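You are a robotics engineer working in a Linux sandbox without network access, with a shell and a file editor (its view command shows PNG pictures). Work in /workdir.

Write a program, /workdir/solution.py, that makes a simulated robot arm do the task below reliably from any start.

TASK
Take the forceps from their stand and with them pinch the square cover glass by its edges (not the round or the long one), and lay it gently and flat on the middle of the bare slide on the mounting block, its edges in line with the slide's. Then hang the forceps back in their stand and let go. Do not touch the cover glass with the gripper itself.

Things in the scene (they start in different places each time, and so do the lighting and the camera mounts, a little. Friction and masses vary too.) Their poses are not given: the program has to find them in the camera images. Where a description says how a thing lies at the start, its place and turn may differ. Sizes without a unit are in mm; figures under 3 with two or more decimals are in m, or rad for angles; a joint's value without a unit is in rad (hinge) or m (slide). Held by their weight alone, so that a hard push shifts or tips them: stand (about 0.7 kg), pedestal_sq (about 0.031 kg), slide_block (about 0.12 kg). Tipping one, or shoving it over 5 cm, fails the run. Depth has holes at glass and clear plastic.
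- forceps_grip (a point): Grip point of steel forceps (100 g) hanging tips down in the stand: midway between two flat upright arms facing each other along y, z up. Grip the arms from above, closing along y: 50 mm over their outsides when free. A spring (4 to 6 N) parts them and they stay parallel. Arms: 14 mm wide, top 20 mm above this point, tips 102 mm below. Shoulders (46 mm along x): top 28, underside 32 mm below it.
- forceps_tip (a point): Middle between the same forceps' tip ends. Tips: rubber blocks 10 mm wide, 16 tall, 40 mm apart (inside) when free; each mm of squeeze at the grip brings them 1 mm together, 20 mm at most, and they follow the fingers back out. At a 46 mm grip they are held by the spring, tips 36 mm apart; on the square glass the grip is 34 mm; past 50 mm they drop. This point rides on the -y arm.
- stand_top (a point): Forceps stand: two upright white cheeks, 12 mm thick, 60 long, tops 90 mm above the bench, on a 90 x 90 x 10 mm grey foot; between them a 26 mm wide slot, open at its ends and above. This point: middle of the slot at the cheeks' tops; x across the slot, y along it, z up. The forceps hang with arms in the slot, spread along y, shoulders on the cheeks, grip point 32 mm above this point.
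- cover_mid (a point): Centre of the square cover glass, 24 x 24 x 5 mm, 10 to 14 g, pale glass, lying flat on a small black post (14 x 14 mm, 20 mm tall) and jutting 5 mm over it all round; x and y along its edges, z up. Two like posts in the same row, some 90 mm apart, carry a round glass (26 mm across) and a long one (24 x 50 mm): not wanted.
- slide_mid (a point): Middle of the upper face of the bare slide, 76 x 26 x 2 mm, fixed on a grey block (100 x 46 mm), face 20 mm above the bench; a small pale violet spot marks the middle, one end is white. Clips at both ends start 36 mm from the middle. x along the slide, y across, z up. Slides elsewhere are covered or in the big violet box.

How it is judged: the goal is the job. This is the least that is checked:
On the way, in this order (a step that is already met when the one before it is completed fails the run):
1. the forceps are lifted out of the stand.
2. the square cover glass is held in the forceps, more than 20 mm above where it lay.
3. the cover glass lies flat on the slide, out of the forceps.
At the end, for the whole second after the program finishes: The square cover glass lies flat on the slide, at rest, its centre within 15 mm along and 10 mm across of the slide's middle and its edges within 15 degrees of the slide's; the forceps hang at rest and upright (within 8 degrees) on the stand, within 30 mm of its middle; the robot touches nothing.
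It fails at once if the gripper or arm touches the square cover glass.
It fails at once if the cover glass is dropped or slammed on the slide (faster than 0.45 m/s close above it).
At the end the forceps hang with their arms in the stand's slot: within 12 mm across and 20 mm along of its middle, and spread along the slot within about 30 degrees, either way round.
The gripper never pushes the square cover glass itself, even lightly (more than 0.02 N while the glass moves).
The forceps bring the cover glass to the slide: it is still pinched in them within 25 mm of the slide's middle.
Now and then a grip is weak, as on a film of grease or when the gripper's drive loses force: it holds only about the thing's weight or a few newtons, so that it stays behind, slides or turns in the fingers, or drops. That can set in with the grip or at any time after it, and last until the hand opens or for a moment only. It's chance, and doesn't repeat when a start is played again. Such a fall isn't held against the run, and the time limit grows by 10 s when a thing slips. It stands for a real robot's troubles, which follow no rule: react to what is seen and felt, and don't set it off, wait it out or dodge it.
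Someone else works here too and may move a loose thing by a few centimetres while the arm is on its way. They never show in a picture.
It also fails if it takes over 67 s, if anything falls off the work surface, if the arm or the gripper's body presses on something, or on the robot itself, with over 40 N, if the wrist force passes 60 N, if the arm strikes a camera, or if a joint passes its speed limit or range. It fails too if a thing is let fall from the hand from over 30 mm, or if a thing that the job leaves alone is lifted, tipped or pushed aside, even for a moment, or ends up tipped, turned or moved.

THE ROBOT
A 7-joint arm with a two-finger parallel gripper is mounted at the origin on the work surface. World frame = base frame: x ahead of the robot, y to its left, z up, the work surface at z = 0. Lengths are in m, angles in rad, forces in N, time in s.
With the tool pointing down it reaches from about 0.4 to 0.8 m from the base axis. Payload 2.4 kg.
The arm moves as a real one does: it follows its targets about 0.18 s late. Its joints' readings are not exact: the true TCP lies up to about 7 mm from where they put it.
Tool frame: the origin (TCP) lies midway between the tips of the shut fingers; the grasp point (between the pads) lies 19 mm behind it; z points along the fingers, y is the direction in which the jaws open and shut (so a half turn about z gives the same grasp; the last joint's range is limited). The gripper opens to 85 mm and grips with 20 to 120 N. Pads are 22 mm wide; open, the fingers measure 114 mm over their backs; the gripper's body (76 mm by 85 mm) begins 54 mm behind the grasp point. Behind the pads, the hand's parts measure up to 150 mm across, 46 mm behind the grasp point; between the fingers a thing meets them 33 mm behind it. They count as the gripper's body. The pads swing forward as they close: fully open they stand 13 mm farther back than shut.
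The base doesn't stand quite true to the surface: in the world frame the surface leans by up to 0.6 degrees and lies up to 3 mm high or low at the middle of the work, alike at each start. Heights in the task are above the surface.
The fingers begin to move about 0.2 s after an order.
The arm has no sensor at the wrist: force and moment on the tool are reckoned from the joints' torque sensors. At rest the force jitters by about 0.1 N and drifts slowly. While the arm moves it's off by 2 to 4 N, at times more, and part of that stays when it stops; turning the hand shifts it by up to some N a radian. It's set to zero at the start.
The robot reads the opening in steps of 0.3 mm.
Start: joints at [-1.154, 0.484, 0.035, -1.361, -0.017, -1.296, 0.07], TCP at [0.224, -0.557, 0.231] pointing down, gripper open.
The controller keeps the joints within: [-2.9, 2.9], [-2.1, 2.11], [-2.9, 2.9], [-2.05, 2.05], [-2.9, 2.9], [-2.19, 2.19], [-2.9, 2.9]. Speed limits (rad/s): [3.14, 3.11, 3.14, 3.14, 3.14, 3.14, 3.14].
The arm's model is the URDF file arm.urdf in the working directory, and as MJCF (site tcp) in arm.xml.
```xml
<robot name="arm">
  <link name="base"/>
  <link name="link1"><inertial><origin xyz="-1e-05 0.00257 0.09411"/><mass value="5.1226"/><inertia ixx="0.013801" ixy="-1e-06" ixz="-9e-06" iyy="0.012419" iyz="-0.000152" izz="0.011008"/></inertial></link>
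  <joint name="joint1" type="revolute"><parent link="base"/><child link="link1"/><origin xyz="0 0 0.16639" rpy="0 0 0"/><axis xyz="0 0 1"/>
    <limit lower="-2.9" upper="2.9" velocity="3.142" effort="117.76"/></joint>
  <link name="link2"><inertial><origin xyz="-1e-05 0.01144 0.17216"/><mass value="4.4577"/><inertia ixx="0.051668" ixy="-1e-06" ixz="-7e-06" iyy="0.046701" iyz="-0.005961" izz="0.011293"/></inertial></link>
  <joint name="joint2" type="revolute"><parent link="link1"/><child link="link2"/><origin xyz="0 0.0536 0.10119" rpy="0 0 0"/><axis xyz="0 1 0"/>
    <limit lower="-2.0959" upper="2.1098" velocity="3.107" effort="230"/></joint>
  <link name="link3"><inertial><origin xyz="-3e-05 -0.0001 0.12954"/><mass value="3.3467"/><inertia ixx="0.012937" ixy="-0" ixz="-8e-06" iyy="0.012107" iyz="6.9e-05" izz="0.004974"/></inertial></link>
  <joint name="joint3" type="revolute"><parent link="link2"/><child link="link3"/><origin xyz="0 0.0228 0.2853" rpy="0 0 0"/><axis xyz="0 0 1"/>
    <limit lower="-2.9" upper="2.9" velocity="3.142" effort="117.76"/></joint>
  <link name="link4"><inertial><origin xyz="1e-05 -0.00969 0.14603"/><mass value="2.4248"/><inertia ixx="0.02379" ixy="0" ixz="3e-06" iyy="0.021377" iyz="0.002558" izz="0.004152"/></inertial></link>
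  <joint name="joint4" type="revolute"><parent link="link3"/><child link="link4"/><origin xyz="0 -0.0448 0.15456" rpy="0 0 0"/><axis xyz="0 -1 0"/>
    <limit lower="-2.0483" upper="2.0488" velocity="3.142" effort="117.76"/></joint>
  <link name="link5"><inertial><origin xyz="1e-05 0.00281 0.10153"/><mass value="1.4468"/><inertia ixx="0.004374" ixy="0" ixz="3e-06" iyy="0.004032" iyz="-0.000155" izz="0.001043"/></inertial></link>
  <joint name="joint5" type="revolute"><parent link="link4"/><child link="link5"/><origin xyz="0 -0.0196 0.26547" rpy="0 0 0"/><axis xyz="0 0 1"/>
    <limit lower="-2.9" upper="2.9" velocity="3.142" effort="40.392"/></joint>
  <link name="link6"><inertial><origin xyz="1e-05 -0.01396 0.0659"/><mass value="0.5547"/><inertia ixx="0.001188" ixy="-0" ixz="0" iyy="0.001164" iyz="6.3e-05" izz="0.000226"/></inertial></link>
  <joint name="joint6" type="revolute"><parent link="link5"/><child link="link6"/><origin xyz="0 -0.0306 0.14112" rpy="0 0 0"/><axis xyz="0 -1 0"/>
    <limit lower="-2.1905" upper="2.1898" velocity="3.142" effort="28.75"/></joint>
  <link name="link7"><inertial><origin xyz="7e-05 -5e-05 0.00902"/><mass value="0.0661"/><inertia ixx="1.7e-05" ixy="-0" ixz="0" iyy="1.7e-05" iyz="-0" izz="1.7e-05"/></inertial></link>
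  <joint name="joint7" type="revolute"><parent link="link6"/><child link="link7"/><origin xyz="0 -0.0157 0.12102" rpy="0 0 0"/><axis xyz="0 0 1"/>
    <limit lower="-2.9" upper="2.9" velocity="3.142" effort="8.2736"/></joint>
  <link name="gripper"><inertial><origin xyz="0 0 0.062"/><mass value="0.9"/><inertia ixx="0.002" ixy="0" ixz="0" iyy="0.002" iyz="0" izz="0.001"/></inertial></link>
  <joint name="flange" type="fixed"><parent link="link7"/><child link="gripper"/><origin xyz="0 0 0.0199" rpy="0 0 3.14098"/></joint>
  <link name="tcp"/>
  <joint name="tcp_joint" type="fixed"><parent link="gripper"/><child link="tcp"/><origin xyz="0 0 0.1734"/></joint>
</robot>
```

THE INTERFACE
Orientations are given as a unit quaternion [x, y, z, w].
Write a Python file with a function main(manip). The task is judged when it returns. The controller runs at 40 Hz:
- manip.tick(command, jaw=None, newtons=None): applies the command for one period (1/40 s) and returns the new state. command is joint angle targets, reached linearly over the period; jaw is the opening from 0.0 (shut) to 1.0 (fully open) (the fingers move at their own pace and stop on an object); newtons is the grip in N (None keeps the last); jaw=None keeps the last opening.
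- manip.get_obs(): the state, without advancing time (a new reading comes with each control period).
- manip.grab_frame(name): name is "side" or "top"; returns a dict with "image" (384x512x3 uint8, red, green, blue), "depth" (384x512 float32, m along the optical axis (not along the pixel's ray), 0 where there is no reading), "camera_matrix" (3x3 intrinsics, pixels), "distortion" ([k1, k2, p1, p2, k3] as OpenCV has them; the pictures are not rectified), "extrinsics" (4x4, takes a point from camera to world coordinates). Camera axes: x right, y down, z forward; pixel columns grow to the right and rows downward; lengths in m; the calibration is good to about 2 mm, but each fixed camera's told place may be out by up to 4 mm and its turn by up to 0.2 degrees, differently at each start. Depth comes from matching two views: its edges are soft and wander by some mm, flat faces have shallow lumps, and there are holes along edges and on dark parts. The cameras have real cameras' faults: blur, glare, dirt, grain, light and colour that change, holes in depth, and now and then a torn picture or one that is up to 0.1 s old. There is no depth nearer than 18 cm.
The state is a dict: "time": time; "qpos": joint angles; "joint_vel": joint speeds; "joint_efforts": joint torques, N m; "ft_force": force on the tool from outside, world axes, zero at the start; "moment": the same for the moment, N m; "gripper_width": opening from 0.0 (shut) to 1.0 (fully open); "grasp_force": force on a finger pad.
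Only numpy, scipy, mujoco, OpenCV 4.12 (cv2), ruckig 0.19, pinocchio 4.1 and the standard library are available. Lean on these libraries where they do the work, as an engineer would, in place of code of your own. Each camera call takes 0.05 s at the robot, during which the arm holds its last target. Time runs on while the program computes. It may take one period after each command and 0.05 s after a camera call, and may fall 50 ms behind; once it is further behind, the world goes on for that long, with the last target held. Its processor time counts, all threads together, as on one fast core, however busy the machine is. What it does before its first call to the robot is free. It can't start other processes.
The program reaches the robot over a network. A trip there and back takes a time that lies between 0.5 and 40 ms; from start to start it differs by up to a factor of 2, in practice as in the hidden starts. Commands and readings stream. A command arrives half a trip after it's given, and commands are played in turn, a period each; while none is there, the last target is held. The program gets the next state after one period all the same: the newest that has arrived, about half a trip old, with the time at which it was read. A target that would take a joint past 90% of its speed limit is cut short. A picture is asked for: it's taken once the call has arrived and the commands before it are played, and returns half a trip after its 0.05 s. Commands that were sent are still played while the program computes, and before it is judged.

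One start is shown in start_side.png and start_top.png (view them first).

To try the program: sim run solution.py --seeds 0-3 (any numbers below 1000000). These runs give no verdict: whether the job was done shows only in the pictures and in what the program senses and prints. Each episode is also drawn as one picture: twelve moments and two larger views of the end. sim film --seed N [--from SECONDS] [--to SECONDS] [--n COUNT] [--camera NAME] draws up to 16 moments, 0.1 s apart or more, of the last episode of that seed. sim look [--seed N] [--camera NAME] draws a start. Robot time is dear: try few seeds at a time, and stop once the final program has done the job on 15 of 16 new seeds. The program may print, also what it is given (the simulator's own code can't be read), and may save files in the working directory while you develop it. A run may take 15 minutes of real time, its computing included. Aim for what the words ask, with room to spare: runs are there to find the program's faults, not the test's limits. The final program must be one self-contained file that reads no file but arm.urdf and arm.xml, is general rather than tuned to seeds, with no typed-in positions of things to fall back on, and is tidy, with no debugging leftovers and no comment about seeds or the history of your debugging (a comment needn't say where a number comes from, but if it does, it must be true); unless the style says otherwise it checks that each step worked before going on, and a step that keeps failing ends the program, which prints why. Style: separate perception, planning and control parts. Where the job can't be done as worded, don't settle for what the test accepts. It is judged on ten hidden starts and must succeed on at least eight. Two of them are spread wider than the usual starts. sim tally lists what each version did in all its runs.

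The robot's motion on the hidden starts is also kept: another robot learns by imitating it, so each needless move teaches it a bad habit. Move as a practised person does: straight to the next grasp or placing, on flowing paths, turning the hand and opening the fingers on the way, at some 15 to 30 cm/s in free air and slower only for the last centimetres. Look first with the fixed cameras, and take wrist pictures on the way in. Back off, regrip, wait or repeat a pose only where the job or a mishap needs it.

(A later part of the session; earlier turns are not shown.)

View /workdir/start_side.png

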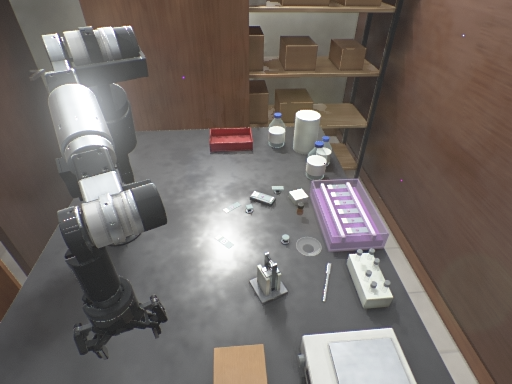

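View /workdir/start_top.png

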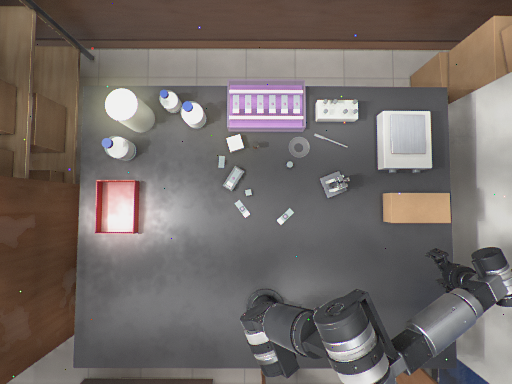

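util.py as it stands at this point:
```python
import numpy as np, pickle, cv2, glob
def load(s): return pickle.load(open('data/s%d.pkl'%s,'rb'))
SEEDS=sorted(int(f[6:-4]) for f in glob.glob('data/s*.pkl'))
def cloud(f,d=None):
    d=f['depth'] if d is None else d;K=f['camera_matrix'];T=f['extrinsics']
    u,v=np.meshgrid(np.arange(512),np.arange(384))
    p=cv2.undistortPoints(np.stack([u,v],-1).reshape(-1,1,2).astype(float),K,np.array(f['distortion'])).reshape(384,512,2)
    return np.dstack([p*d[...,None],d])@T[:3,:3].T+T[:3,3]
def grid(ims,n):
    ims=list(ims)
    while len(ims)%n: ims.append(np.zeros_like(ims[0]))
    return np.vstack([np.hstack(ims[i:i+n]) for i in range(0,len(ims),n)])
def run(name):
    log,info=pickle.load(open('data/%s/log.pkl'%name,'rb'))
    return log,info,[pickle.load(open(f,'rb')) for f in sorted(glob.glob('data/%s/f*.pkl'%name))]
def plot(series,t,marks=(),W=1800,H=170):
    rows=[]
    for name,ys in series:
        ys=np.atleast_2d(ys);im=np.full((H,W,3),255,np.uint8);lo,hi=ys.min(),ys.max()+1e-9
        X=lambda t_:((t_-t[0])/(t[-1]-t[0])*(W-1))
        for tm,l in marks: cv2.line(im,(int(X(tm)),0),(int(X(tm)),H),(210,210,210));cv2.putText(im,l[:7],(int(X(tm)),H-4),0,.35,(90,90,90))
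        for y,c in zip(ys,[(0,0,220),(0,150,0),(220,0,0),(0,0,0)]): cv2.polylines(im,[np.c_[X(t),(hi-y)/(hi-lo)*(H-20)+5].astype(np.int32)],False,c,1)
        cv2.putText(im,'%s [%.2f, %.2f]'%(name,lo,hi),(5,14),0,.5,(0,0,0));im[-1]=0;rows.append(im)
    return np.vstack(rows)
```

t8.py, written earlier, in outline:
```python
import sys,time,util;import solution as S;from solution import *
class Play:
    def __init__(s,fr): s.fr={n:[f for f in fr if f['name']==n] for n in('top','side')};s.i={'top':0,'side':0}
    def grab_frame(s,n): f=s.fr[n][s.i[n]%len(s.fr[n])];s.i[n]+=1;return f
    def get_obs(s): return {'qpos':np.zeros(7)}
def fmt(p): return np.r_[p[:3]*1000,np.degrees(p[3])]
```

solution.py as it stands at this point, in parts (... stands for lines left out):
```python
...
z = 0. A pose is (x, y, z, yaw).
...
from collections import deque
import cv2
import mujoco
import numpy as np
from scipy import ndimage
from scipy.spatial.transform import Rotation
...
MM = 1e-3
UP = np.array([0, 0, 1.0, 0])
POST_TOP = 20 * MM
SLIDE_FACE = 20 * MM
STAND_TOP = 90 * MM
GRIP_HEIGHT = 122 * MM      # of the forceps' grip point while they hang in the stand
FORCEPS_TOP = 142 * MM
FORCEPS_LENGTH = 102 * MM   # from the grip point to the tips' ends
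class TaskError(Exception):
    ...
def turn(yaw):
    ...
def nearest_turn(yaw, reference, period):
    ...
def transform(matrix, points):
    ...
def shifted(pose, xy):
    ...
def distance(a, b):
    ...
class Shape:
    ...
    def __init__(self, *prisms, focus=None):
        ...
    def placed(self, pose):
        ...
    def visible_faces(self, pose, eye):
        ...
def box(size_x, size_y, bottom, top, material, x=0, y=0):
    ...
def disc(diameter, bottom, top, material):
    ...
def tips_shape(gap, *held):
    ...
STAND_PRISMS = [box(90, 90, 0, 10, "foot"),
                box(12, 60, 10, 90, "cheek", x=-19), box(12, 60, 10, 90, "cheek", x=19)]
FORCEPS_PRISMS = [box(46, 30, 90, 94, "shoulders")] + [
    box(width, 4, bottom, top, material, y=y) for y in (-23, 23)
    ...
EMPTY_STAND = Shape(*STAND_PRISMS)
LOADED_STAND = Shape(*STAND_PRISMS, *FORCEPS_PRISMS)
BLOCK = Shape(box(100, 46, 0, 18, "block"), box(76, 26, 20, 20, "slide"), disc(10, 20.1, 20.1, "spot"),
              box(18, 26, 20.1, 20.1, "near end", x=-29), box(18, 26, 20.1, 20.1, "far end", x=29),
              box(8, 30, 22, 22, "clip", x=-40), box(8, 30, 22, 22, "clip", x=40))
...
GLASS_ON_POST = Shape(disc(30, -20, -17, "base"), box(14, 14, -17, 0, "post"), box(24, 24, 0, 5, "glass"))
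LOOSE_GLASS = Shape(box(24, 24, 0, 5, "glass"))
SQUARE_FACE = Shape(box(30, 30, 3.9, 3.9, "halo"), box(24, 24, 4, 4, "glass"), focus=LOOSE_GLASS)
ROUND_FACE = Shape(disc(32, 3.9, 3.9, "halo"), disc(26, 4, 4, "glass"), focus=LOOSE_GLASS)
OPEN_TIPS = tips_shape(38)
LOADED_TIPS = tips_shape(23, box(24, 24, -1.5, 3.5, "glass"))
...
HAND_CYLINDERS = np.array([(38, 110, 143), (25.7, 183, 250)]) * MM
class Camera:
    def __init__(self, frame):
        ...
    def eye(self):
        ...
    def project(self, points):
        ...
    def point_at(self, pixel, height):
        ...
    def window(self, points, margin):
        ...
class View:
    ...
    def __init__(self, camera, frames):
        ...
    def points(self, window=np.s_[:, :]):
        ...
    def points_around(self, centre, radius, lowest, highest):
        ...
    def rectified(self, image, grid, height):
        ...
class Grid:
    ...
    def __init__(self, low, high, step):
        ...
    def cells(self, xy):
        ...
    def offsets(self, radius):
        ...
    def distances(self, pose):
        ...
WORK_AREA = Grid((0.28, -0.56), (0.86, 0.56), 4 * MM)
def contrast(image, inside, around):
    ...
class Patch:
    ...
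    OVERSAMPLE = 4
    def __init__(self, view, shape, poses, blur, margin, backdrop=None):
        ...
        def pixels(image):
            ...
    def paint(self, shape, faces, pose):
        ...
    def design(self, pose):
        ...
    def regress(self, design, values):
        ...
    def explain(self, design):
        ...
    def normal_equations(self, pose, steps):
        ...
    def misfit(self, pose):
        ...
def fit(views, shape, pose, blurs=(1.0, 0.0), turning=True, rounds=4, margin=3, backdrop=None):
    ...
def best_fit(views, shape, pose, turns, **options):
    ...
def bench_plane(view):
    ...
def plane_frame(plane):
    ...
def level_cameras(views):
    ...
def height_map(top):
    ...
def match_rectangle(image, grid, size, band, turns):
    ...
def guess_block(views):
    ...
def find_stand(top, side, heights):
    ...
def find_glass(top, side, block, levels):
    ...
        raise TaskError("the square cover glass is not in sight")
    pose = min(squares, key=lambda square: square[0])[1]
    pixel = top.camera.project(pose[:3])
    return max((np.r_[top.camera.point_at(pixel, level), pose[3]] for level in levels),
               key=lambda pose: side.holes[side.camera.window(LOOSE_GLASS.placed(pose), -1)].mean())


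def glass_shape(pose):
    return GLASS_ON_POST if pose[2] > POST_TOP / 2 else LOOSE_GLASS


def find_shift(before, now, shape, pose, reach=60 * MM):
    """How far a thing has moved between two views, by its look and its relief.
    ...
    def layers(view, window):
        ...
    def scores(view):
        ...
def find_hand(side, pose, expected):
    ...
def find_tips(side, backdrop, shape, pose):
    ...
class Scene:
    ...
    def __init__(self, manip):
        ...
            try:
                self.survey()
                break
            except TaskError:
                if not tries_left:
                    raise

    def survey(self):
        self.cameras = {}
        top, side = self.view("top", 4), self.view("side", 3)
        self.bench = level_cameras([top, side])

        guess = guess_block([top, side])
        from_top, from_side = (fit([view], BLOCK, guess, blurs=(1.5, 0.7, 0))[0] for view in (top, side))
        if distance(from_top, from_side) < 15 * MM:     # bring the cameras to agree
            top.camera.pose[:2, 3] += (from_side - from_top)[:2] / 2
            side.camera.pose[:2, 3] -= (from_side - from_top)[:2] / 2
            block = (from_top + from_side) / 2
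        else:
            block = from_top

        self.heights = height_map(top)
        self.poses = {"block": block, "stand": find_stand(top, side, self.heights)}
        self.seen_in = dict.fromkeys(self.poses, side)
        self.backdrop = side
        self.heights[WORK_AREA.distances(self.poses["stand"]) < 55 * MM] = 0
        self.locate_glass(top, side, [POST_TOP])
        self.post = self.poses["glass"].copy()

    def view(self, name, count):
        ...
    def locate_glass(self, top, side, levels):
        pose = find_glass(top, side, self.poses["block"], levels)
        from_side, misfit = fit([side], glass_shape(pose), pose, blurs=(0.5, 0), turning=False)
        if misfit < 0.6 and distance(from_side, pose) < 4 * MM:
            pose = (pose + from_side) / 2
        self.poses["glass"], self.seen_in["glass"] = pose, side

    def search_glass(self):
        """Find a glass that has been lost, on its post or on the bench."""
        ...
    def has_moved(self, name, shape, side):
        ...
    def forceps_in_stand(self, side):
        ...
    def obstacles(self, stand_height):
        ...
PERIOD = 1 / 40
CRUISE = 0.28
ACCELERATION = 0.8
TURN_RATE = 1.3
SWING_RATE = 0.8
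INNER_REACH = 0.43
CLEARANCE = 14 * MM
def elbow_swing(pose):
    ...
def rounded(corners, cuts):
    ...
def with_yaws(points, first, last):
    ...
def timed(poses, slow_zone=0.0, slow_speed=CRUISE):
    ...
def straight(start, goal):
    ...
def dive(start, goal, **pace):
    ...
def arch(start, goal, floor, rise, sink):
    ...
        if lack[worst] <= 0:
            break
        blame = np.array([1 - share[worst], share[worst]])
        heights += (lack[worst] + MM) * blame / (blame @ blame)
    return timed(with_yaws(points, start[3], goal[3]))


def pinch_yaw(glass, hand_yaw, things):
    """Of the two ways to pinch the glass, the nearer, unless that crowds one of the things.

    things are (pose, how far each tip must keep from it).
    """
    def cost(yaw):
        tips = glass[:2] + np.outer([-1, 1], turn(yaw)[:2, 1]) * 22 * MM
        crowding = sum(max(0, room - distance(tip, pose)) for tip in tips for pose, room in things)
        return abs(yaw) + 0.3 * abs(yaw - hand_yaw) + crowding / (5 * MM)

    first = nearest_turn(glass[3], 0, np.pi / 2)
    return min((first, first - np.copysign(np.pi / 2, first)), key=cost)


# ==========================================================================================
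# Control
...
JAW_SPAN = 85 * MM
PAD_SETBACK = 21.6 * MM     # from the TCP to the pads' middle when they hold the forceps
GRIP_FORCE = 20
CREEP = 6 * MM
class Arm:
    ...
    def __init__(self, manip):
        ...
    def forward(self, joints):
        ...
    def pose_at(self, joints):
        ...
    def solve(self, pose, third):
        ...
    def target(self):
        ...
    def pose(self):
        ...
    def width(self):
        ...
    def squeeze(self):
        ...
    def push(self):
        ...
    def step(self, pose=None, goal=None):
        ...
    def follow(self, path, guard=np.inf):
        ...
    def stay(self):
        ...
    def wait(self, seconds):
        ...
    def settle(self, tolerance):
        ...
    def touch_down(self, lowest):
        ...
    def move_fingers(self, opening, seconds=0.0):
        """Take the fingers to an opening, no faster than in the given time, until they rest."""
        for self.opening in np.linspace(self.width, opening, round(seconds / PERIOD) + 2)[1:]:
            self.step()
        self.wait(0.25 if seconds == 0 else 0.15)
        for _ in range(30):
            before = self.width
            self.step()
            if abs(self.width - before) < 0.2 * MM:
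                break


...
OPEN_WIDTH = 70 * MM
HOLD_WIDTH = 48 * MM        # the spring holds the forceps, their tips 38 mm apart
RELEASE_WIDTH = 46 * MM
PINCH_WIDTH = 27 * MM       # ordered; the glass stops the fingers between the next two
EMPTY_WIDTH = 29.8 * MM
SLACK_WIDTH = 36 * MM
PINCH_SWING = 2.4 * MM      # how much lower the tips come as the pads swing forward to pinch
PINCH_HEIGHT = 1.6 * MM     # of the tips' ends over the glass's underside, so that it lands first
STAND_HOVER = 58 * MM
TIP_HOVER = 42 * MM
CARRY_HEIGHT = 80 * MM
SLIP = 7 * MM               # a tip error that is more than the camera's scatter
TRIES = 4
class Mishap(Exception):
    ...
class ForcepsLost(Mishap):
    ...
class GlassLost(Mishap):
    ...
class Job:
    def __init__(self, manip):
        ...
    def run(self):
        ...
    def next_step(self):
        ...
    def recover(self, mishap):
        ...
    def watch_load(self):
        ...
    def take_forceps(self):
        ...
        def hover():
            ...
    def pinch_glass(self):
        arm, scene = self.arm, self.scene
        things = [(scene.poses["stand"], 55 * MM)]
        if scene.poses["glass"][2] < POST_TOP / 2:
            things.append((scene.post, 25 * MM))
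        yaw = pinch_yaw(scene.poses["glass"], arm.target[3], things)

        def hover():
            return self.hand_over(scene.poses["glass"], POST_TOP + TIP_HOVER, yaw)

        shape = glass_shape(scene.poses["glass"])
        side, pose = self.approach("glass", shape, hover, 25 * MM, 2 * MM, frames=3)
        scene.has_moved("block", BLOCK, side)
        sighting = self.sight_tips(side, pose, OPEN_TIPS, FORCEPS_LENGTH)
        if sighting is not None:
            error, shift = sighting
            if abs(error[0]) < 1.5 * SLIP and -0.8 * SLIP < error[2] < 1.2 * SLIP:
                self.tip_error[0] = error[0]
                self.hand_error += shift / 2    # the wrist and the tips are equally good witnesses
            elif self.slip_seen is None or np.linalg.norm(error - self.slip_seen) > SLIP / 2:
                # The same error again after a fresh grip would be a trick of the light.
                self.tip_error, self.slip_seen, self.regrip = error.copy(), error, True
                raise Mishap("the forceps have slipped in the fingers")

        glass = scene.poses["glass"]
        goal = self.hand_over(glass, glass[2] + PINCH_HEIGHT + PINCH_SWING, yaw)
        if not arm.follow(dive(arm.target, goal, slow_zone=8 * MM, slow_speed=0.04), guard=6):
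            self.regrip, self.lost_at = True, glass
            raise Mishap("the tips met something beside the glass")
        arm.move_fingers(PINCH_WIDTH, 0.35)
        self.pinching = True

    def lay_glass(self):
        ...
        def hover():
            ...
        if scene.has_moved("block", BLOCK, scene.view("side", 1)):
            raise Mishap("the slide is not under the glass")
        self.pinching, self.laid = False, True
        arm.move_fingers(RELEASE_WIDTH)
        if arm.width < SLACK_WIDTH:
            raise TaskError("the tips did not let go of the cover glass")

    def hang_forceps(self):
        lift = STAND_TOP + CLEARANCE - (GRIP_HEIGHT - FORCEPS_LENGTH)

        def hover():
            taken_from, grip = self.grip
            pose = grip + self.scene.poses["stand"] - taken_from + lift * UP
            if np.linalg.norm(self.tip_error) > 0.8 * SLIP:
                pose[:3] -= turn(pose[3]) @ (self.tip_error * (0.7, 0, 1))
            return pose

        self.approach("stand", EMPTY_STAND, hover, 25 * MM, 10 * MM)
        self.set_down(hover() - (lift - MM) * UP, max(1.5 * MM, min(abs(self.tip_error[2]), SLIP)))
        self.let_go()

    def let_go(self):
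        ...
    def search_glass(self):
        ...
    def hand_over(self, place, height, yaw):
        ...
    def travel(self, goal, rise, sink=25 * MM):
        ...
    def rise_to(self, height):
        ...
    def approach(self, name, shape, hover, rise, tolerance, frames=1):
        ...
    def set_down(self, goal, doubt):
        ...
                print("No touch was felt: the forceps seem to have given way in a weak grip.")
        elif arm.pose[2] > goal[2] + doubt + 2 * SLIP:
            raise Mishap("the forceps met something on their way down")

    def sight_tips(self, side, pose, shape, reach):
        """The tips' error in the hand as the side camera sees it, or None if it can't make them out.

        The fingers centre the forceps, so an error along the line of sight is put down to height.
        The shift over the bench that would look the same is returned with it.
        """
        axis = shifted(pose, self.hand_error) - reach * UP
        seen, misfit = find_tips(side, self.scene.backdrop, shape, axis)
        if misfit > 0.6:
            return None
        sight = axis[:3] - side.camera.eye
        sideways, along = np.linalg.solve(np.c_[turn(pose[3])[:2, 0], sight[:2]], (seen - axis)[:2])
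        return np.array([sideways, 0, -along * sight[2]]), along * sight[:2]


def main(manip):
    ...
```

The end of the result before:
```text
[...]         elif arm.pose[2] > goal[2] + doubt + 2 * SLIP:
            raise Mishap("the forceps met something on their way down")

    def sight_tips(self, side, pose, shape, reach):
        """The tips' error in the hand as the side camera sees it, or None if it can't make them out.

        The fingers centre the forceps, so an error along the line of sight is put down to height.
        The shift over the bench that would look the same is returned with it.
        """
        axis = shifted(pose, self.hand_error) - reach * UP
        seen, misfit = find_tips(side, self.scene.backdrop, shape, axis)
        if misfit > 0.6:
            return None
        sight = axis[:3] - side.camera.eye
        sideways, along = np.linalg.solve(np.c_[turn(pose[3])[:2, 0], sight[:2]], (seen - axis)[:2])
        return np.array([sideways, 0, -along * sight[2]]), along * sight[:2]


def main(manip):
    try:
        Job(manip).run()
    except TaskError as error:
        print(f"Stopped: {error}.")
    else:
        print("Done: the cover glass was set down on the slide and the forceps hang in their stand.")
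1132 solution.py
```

```bash
cd /workdir; python3 - <<'E'
s=open('solution.py').read()
def rep(a,b):
    global s
    assert s.count(a)==1,a
    s=s.replace(a,b)
a=s.index("def pinch_yaw");b=s.index("    first = nearest_turn(glass[3]")
s=s[:a]+'''def pinch_yaw(glass, hand_yaw, neighbours):
    """Of the two ways to pinch the glass, the one with less turning, unless it crowds a neighbour."""
    def cost(yaw):
        sideways, along = np.abs((neighbours - glass[:2]) @ turn(yaw)[:2, :2]).T
        crowding = np.count_nonzero((sideways < 9 * MM) & (along < 30 * MM))
        return abs(yaw) + 0.3 * abs(yaw - hand_yaw) + max(0, crowding - 2) / 2

'''+s[b:]
rep('''        things = [(scene.poses["stand"], 55 * MM)]
        if scene.poses["glass"][2] < POST_TOP / 2:
            things.append((scene.post, 25 * MM))
        yaw = pinch_yaw(scene.poses["glass"], arm.target[3], things)
''','''        yaw = pinch_yaw(scene.poses["glass"], arm.target[3], scene.neighbours)
''')
rep('''        self.post = self.poses["glass"].copy()
''','')
rep('''        self.poses["glass"], self.seen_in["glass"] = pose, side

''','''        self.poses["glass"], self.seen_in["glass"] = pose, side
        self.neighbours = find_neighbours(top, pose)

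''')
rep('''def glass_shape(pose):''','''def find_neighbours(top, glass):
    """Places close by the glass that are raised or are glass themselves."""
    near = Grid(glass[:2] - 40 * MM, glass[:2] + 40 * MM, 4 * MM)
    heights = top.points()[..., 2]
    taken = np.float32(np.isnan(heights) | (heights > max(glass[2] - 8 * MM, 6 * MM)))
    return near.xy[(top.rectified(taken, near, glass[2]) > 0.5) & (near.distances(glass) > 21 * MM)]


def glass_shape(pose):''')
rep('''        for self.opening in np.linspace(self.width, opening, round(seconds / PERIOD) + 2)[1:]:
            self.step()
''','''        for on_the_way in np.linspace(self.width, opening, round(seconds / PERIOD) + 2)[1:]:
            self.opening = on_the_way
            self.step()
''')
rep('''        margin = 2.5''','') if 'margin = 2.5' in s else None
rep('''        self.set_down(hover() - (lift - MM) * UP, max(1.5 * MM, min(abs(self.tip_error[2]), SLIP)))''','''        self.set_down(hover() - (lift - MM) * UP, np.clip(abs(self.tip_error[2]), 1.5 * MM, SLIP))''')
rep('''    def hang_forceps(self):
''','''    def hang_forceps(self):
        """Retrace the way they were taken, allowing for a moved stand and for a slip."""
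''')
rep('''    def survey(self):
''','''    def survey(self):
        """Find everything while the arm is still out of the way."""
''')
open('solution.py','w').write(s)
E
python3 - <<'E'
import util;from solution import *;from t8 import Play
for s in util.SEEDS:
    sc=Scene(Play(util.load(s)));g=sc.poses['glass'];print(s,len(sc.neighbours),round(np.degrees(pinch_yaw(g,0,sc.neighbours))),end=' | ')
E
rm pics/*; sim run solution.py --seeds 200-207 | sed 's/(forces smoothed.*limit)//'
```

```text
0 0 -6 | 1 0 0 | 2 0 22 | 4 3 39 | 6 13 -6 | 9 7 2 | 11 0 11 | 13 7 -11 | 16 0 10 | 18 0 3 | 21 0 -28 | 26 0 21 | 27 57 -86 | 31 1 -11 | seed 200: ran (17.73 s, 0.28 s of it while the program computed)
  peaks : {'wrist_N': 8.77, 'joint_speed': 0.44}
  printed:
    Done: the cover glass was set down on the slide and the forceps hang in their stand.
seed 201: ran (20.06 s, 0.33 s of it while the program computed)
  peaks : {'wrist_N': 8.61, 'joint_speed': 0.35}
  printed:
    Done: the cover glass was set down on the slide and the forceps hang in their stand.
seed 202: ran (19.48 s, 0.33 s of it while the program computed)
  peaks : {'wrist_N': 9.63, 'joint_speed': 0.52}
  printed:
    Done: the cover glass was set down on the slide and the forceps hang in their stand.
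seed 203: ran (20.31 s, 0.27 s of it while the program computed)
  peaks : {'wrist_N': 8.22, 'joint_speed': 0.29}; upsets: ['slide_block was moved 23 mm at 10.9 s']
  printed:
    The block has been moved by 23 mm.
    Done: the cover glass was set down on the slide and the forceps hang in their stand.
seed 204: ran (20.09 s, 0.72 s of it while the program computed)
  peaks : {'wrist_N': 8.72, 'joint_speed': 0.32}
  printed:
    Done: the cover glass was set down on the slide and the forceps hang in their stand.
seed 205: ran (19.41 s, 0.32 s of it while the program computed)
  peaks : {'wrist_N': 10.76, 'joint_speed': 0.3}; upsets: ['slide_block was moved 21 mm at 2.2 s']
  printed:
    The block has been moved by 21 mm.
    Done: the cover glass was set down on the slide and the forceps hang in their stand.
seed 206: ran (19.4 s, 0.38 s of it while the program computed)
  peaks : {'wrist_N': 7.94, 'joint_speed': 0.3}; upsets: ['slide_block was moved 22 mm at 8.2 s']
  printed:
    The block has been moved by 23 mm.
    Done: the cover glass was set down on the slide and the forceps hang in their stand.
seed 207: ran (21.63 s, 0.33 s of it while the program computed)
  peaks : {'wrist_N': 9.07, 'joint_speed': 0.32}; upsets: ['slide_block was moved 16 mm at 10.9 s']
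  printed:
    The block has been moved by 17 mm.
    Done: the cover glass was set down on the slide and the forceps hang in their stand.
seed 200 drawn, picture: /workdir/pics/film_43_200.png
seed 201 drawn, picture: /workdir/pics/film_43_201.png
seed 202 drawn, picture: /workdir/pics/film_43_202.png
seed 203 drawn, picture: /workdir/pics/film_43_203.png
seed 204 drawn, picture: /workdir/pics/film_43_204.png
seed 205 drawn, picture: /workdir/pics/film_43_205.png
seed 206 drawn, picture: /workdir/pics/film_43_206.png
seed 207 drawn, picture: /workdir/pics/film_43_207.png
8 run
```

```bash
cd /workdir; python3 - <<'E'
s=open('solution.py').read()
def rep(a,b):
    global s
    assert s.count(a)==1,a
    s=s.replace(a,b)
a=s.index("def find_neighbours");b=s.index("def glass_shape")
s=s[:a]+'''def find_neighbours(views, glass):
    """Places close by the glass where both views show something raised, or glass, at its level."""
    near = Grid(glass[:2] - 40 * MM, glass[:2] + 40 * MM, 4 * MM)
    taken = near.distances(glass) > 21 * MM
    for view in views:
        heights = view.points()[..., 2]
        filled = np.float32(np.isnan(heights) | (heights > max(glass[2] - 8 * MM, 6 * MM)))
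        taken &= view.rectified(filled, near, glass[2] + 3 * MM) > 0.5
    return near.xy[taken]


'''+s[b:]
rep("find_neighbours(top, pose)","find_neighbours([top, side], pose)")
rep('''        sight = axis[:3] - side.camera.eye
        sideways, along = np.linalg.solve(np.c_[turn(pose[3])[:2, 0], sight[:2]], (seen - axis)[:2])
        return np.array([sideways, 0, -along * sight[2]]), along * sight[:2]
''','''        offset = (seen - axis)[:2]
        sight = (axis[:3] - side.camera.eye) / distance(axis, side.camera.eye)
        ways = np.array([turn(pose[3])[:2, 0], sight[:2]])
        sideways, along = np.linalg.solve(ways @ ways.T + 0.05 * np.eye(2), ways @ offset)
        return np.array([sideways, 0, -along * sight[2]]), offset - sideways * ways[0]
''')
rep('''        The fingers centre the forceps, so an error along the line of sight is put down to height.
        The shift over the bench that would look the same is returned with it.
''','''        The fingers centre the forceps, so they can only be off sideways or in height; the solution
        is damped for when the two look alike. Also returns the shift of the whole hand that would
        look the same as the error in height.
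''')
open('solution.py','w').write(s)
E
python3 - <<'E'
import util;from solution import *;from t8 import Play
for s in util.SEEDS:
    sc=Scene(Play(util.load(s)));g=sc.poses['glass'];print(s,len(sc.neighbours),round(np.degrees(pinch_yaw(g,0,sc.neighbours))),end=' | ')
E
cat > ends.py <<'E'
import sys,cv2,glob,util,numpy as np
ims=[]
for s in sys.argv[1:]:
    I=cv2.imread(sorted(glob.glob('pics/film_*_%s.png'%s))[-1]);H=I.shape[0]-450
    a=cv2.resize(I[H+150:H+290,170:450],None,fx=3.2,fy=3.2,interpolation=cv2.INTER_CUBIC);b=cv2.resize(I[H+160:H+384,810:990],None,fx=2,fy=2,interpolation=cv2.INTER_CUBIC)
    a=a[:,:]; im=np.hstack([a,b]);cv2.putText(im,s,(5,20),0,.8,(0,255,255),2);ims.append(im)
for k in range(0,len(ims),4): cv2.imwrite('e%d.png'%(k//4),util.grid(ims[k:k+4],1))
E
python3 ends.py 20{0..7}
```

View /workdir/e0.png

View /workdir/e1.png

```text
0 0 -6 | 1 0 0 | 2 0 22 | 4 0 39 | 6 0 -6 | 9 6 2 | 11 0 11 | 13 7 -11 | 16 0 10 | 18 0 3 | 21 0 -28 | 26 0 21 | 27 24 -86 | 31 0 -11 |
```

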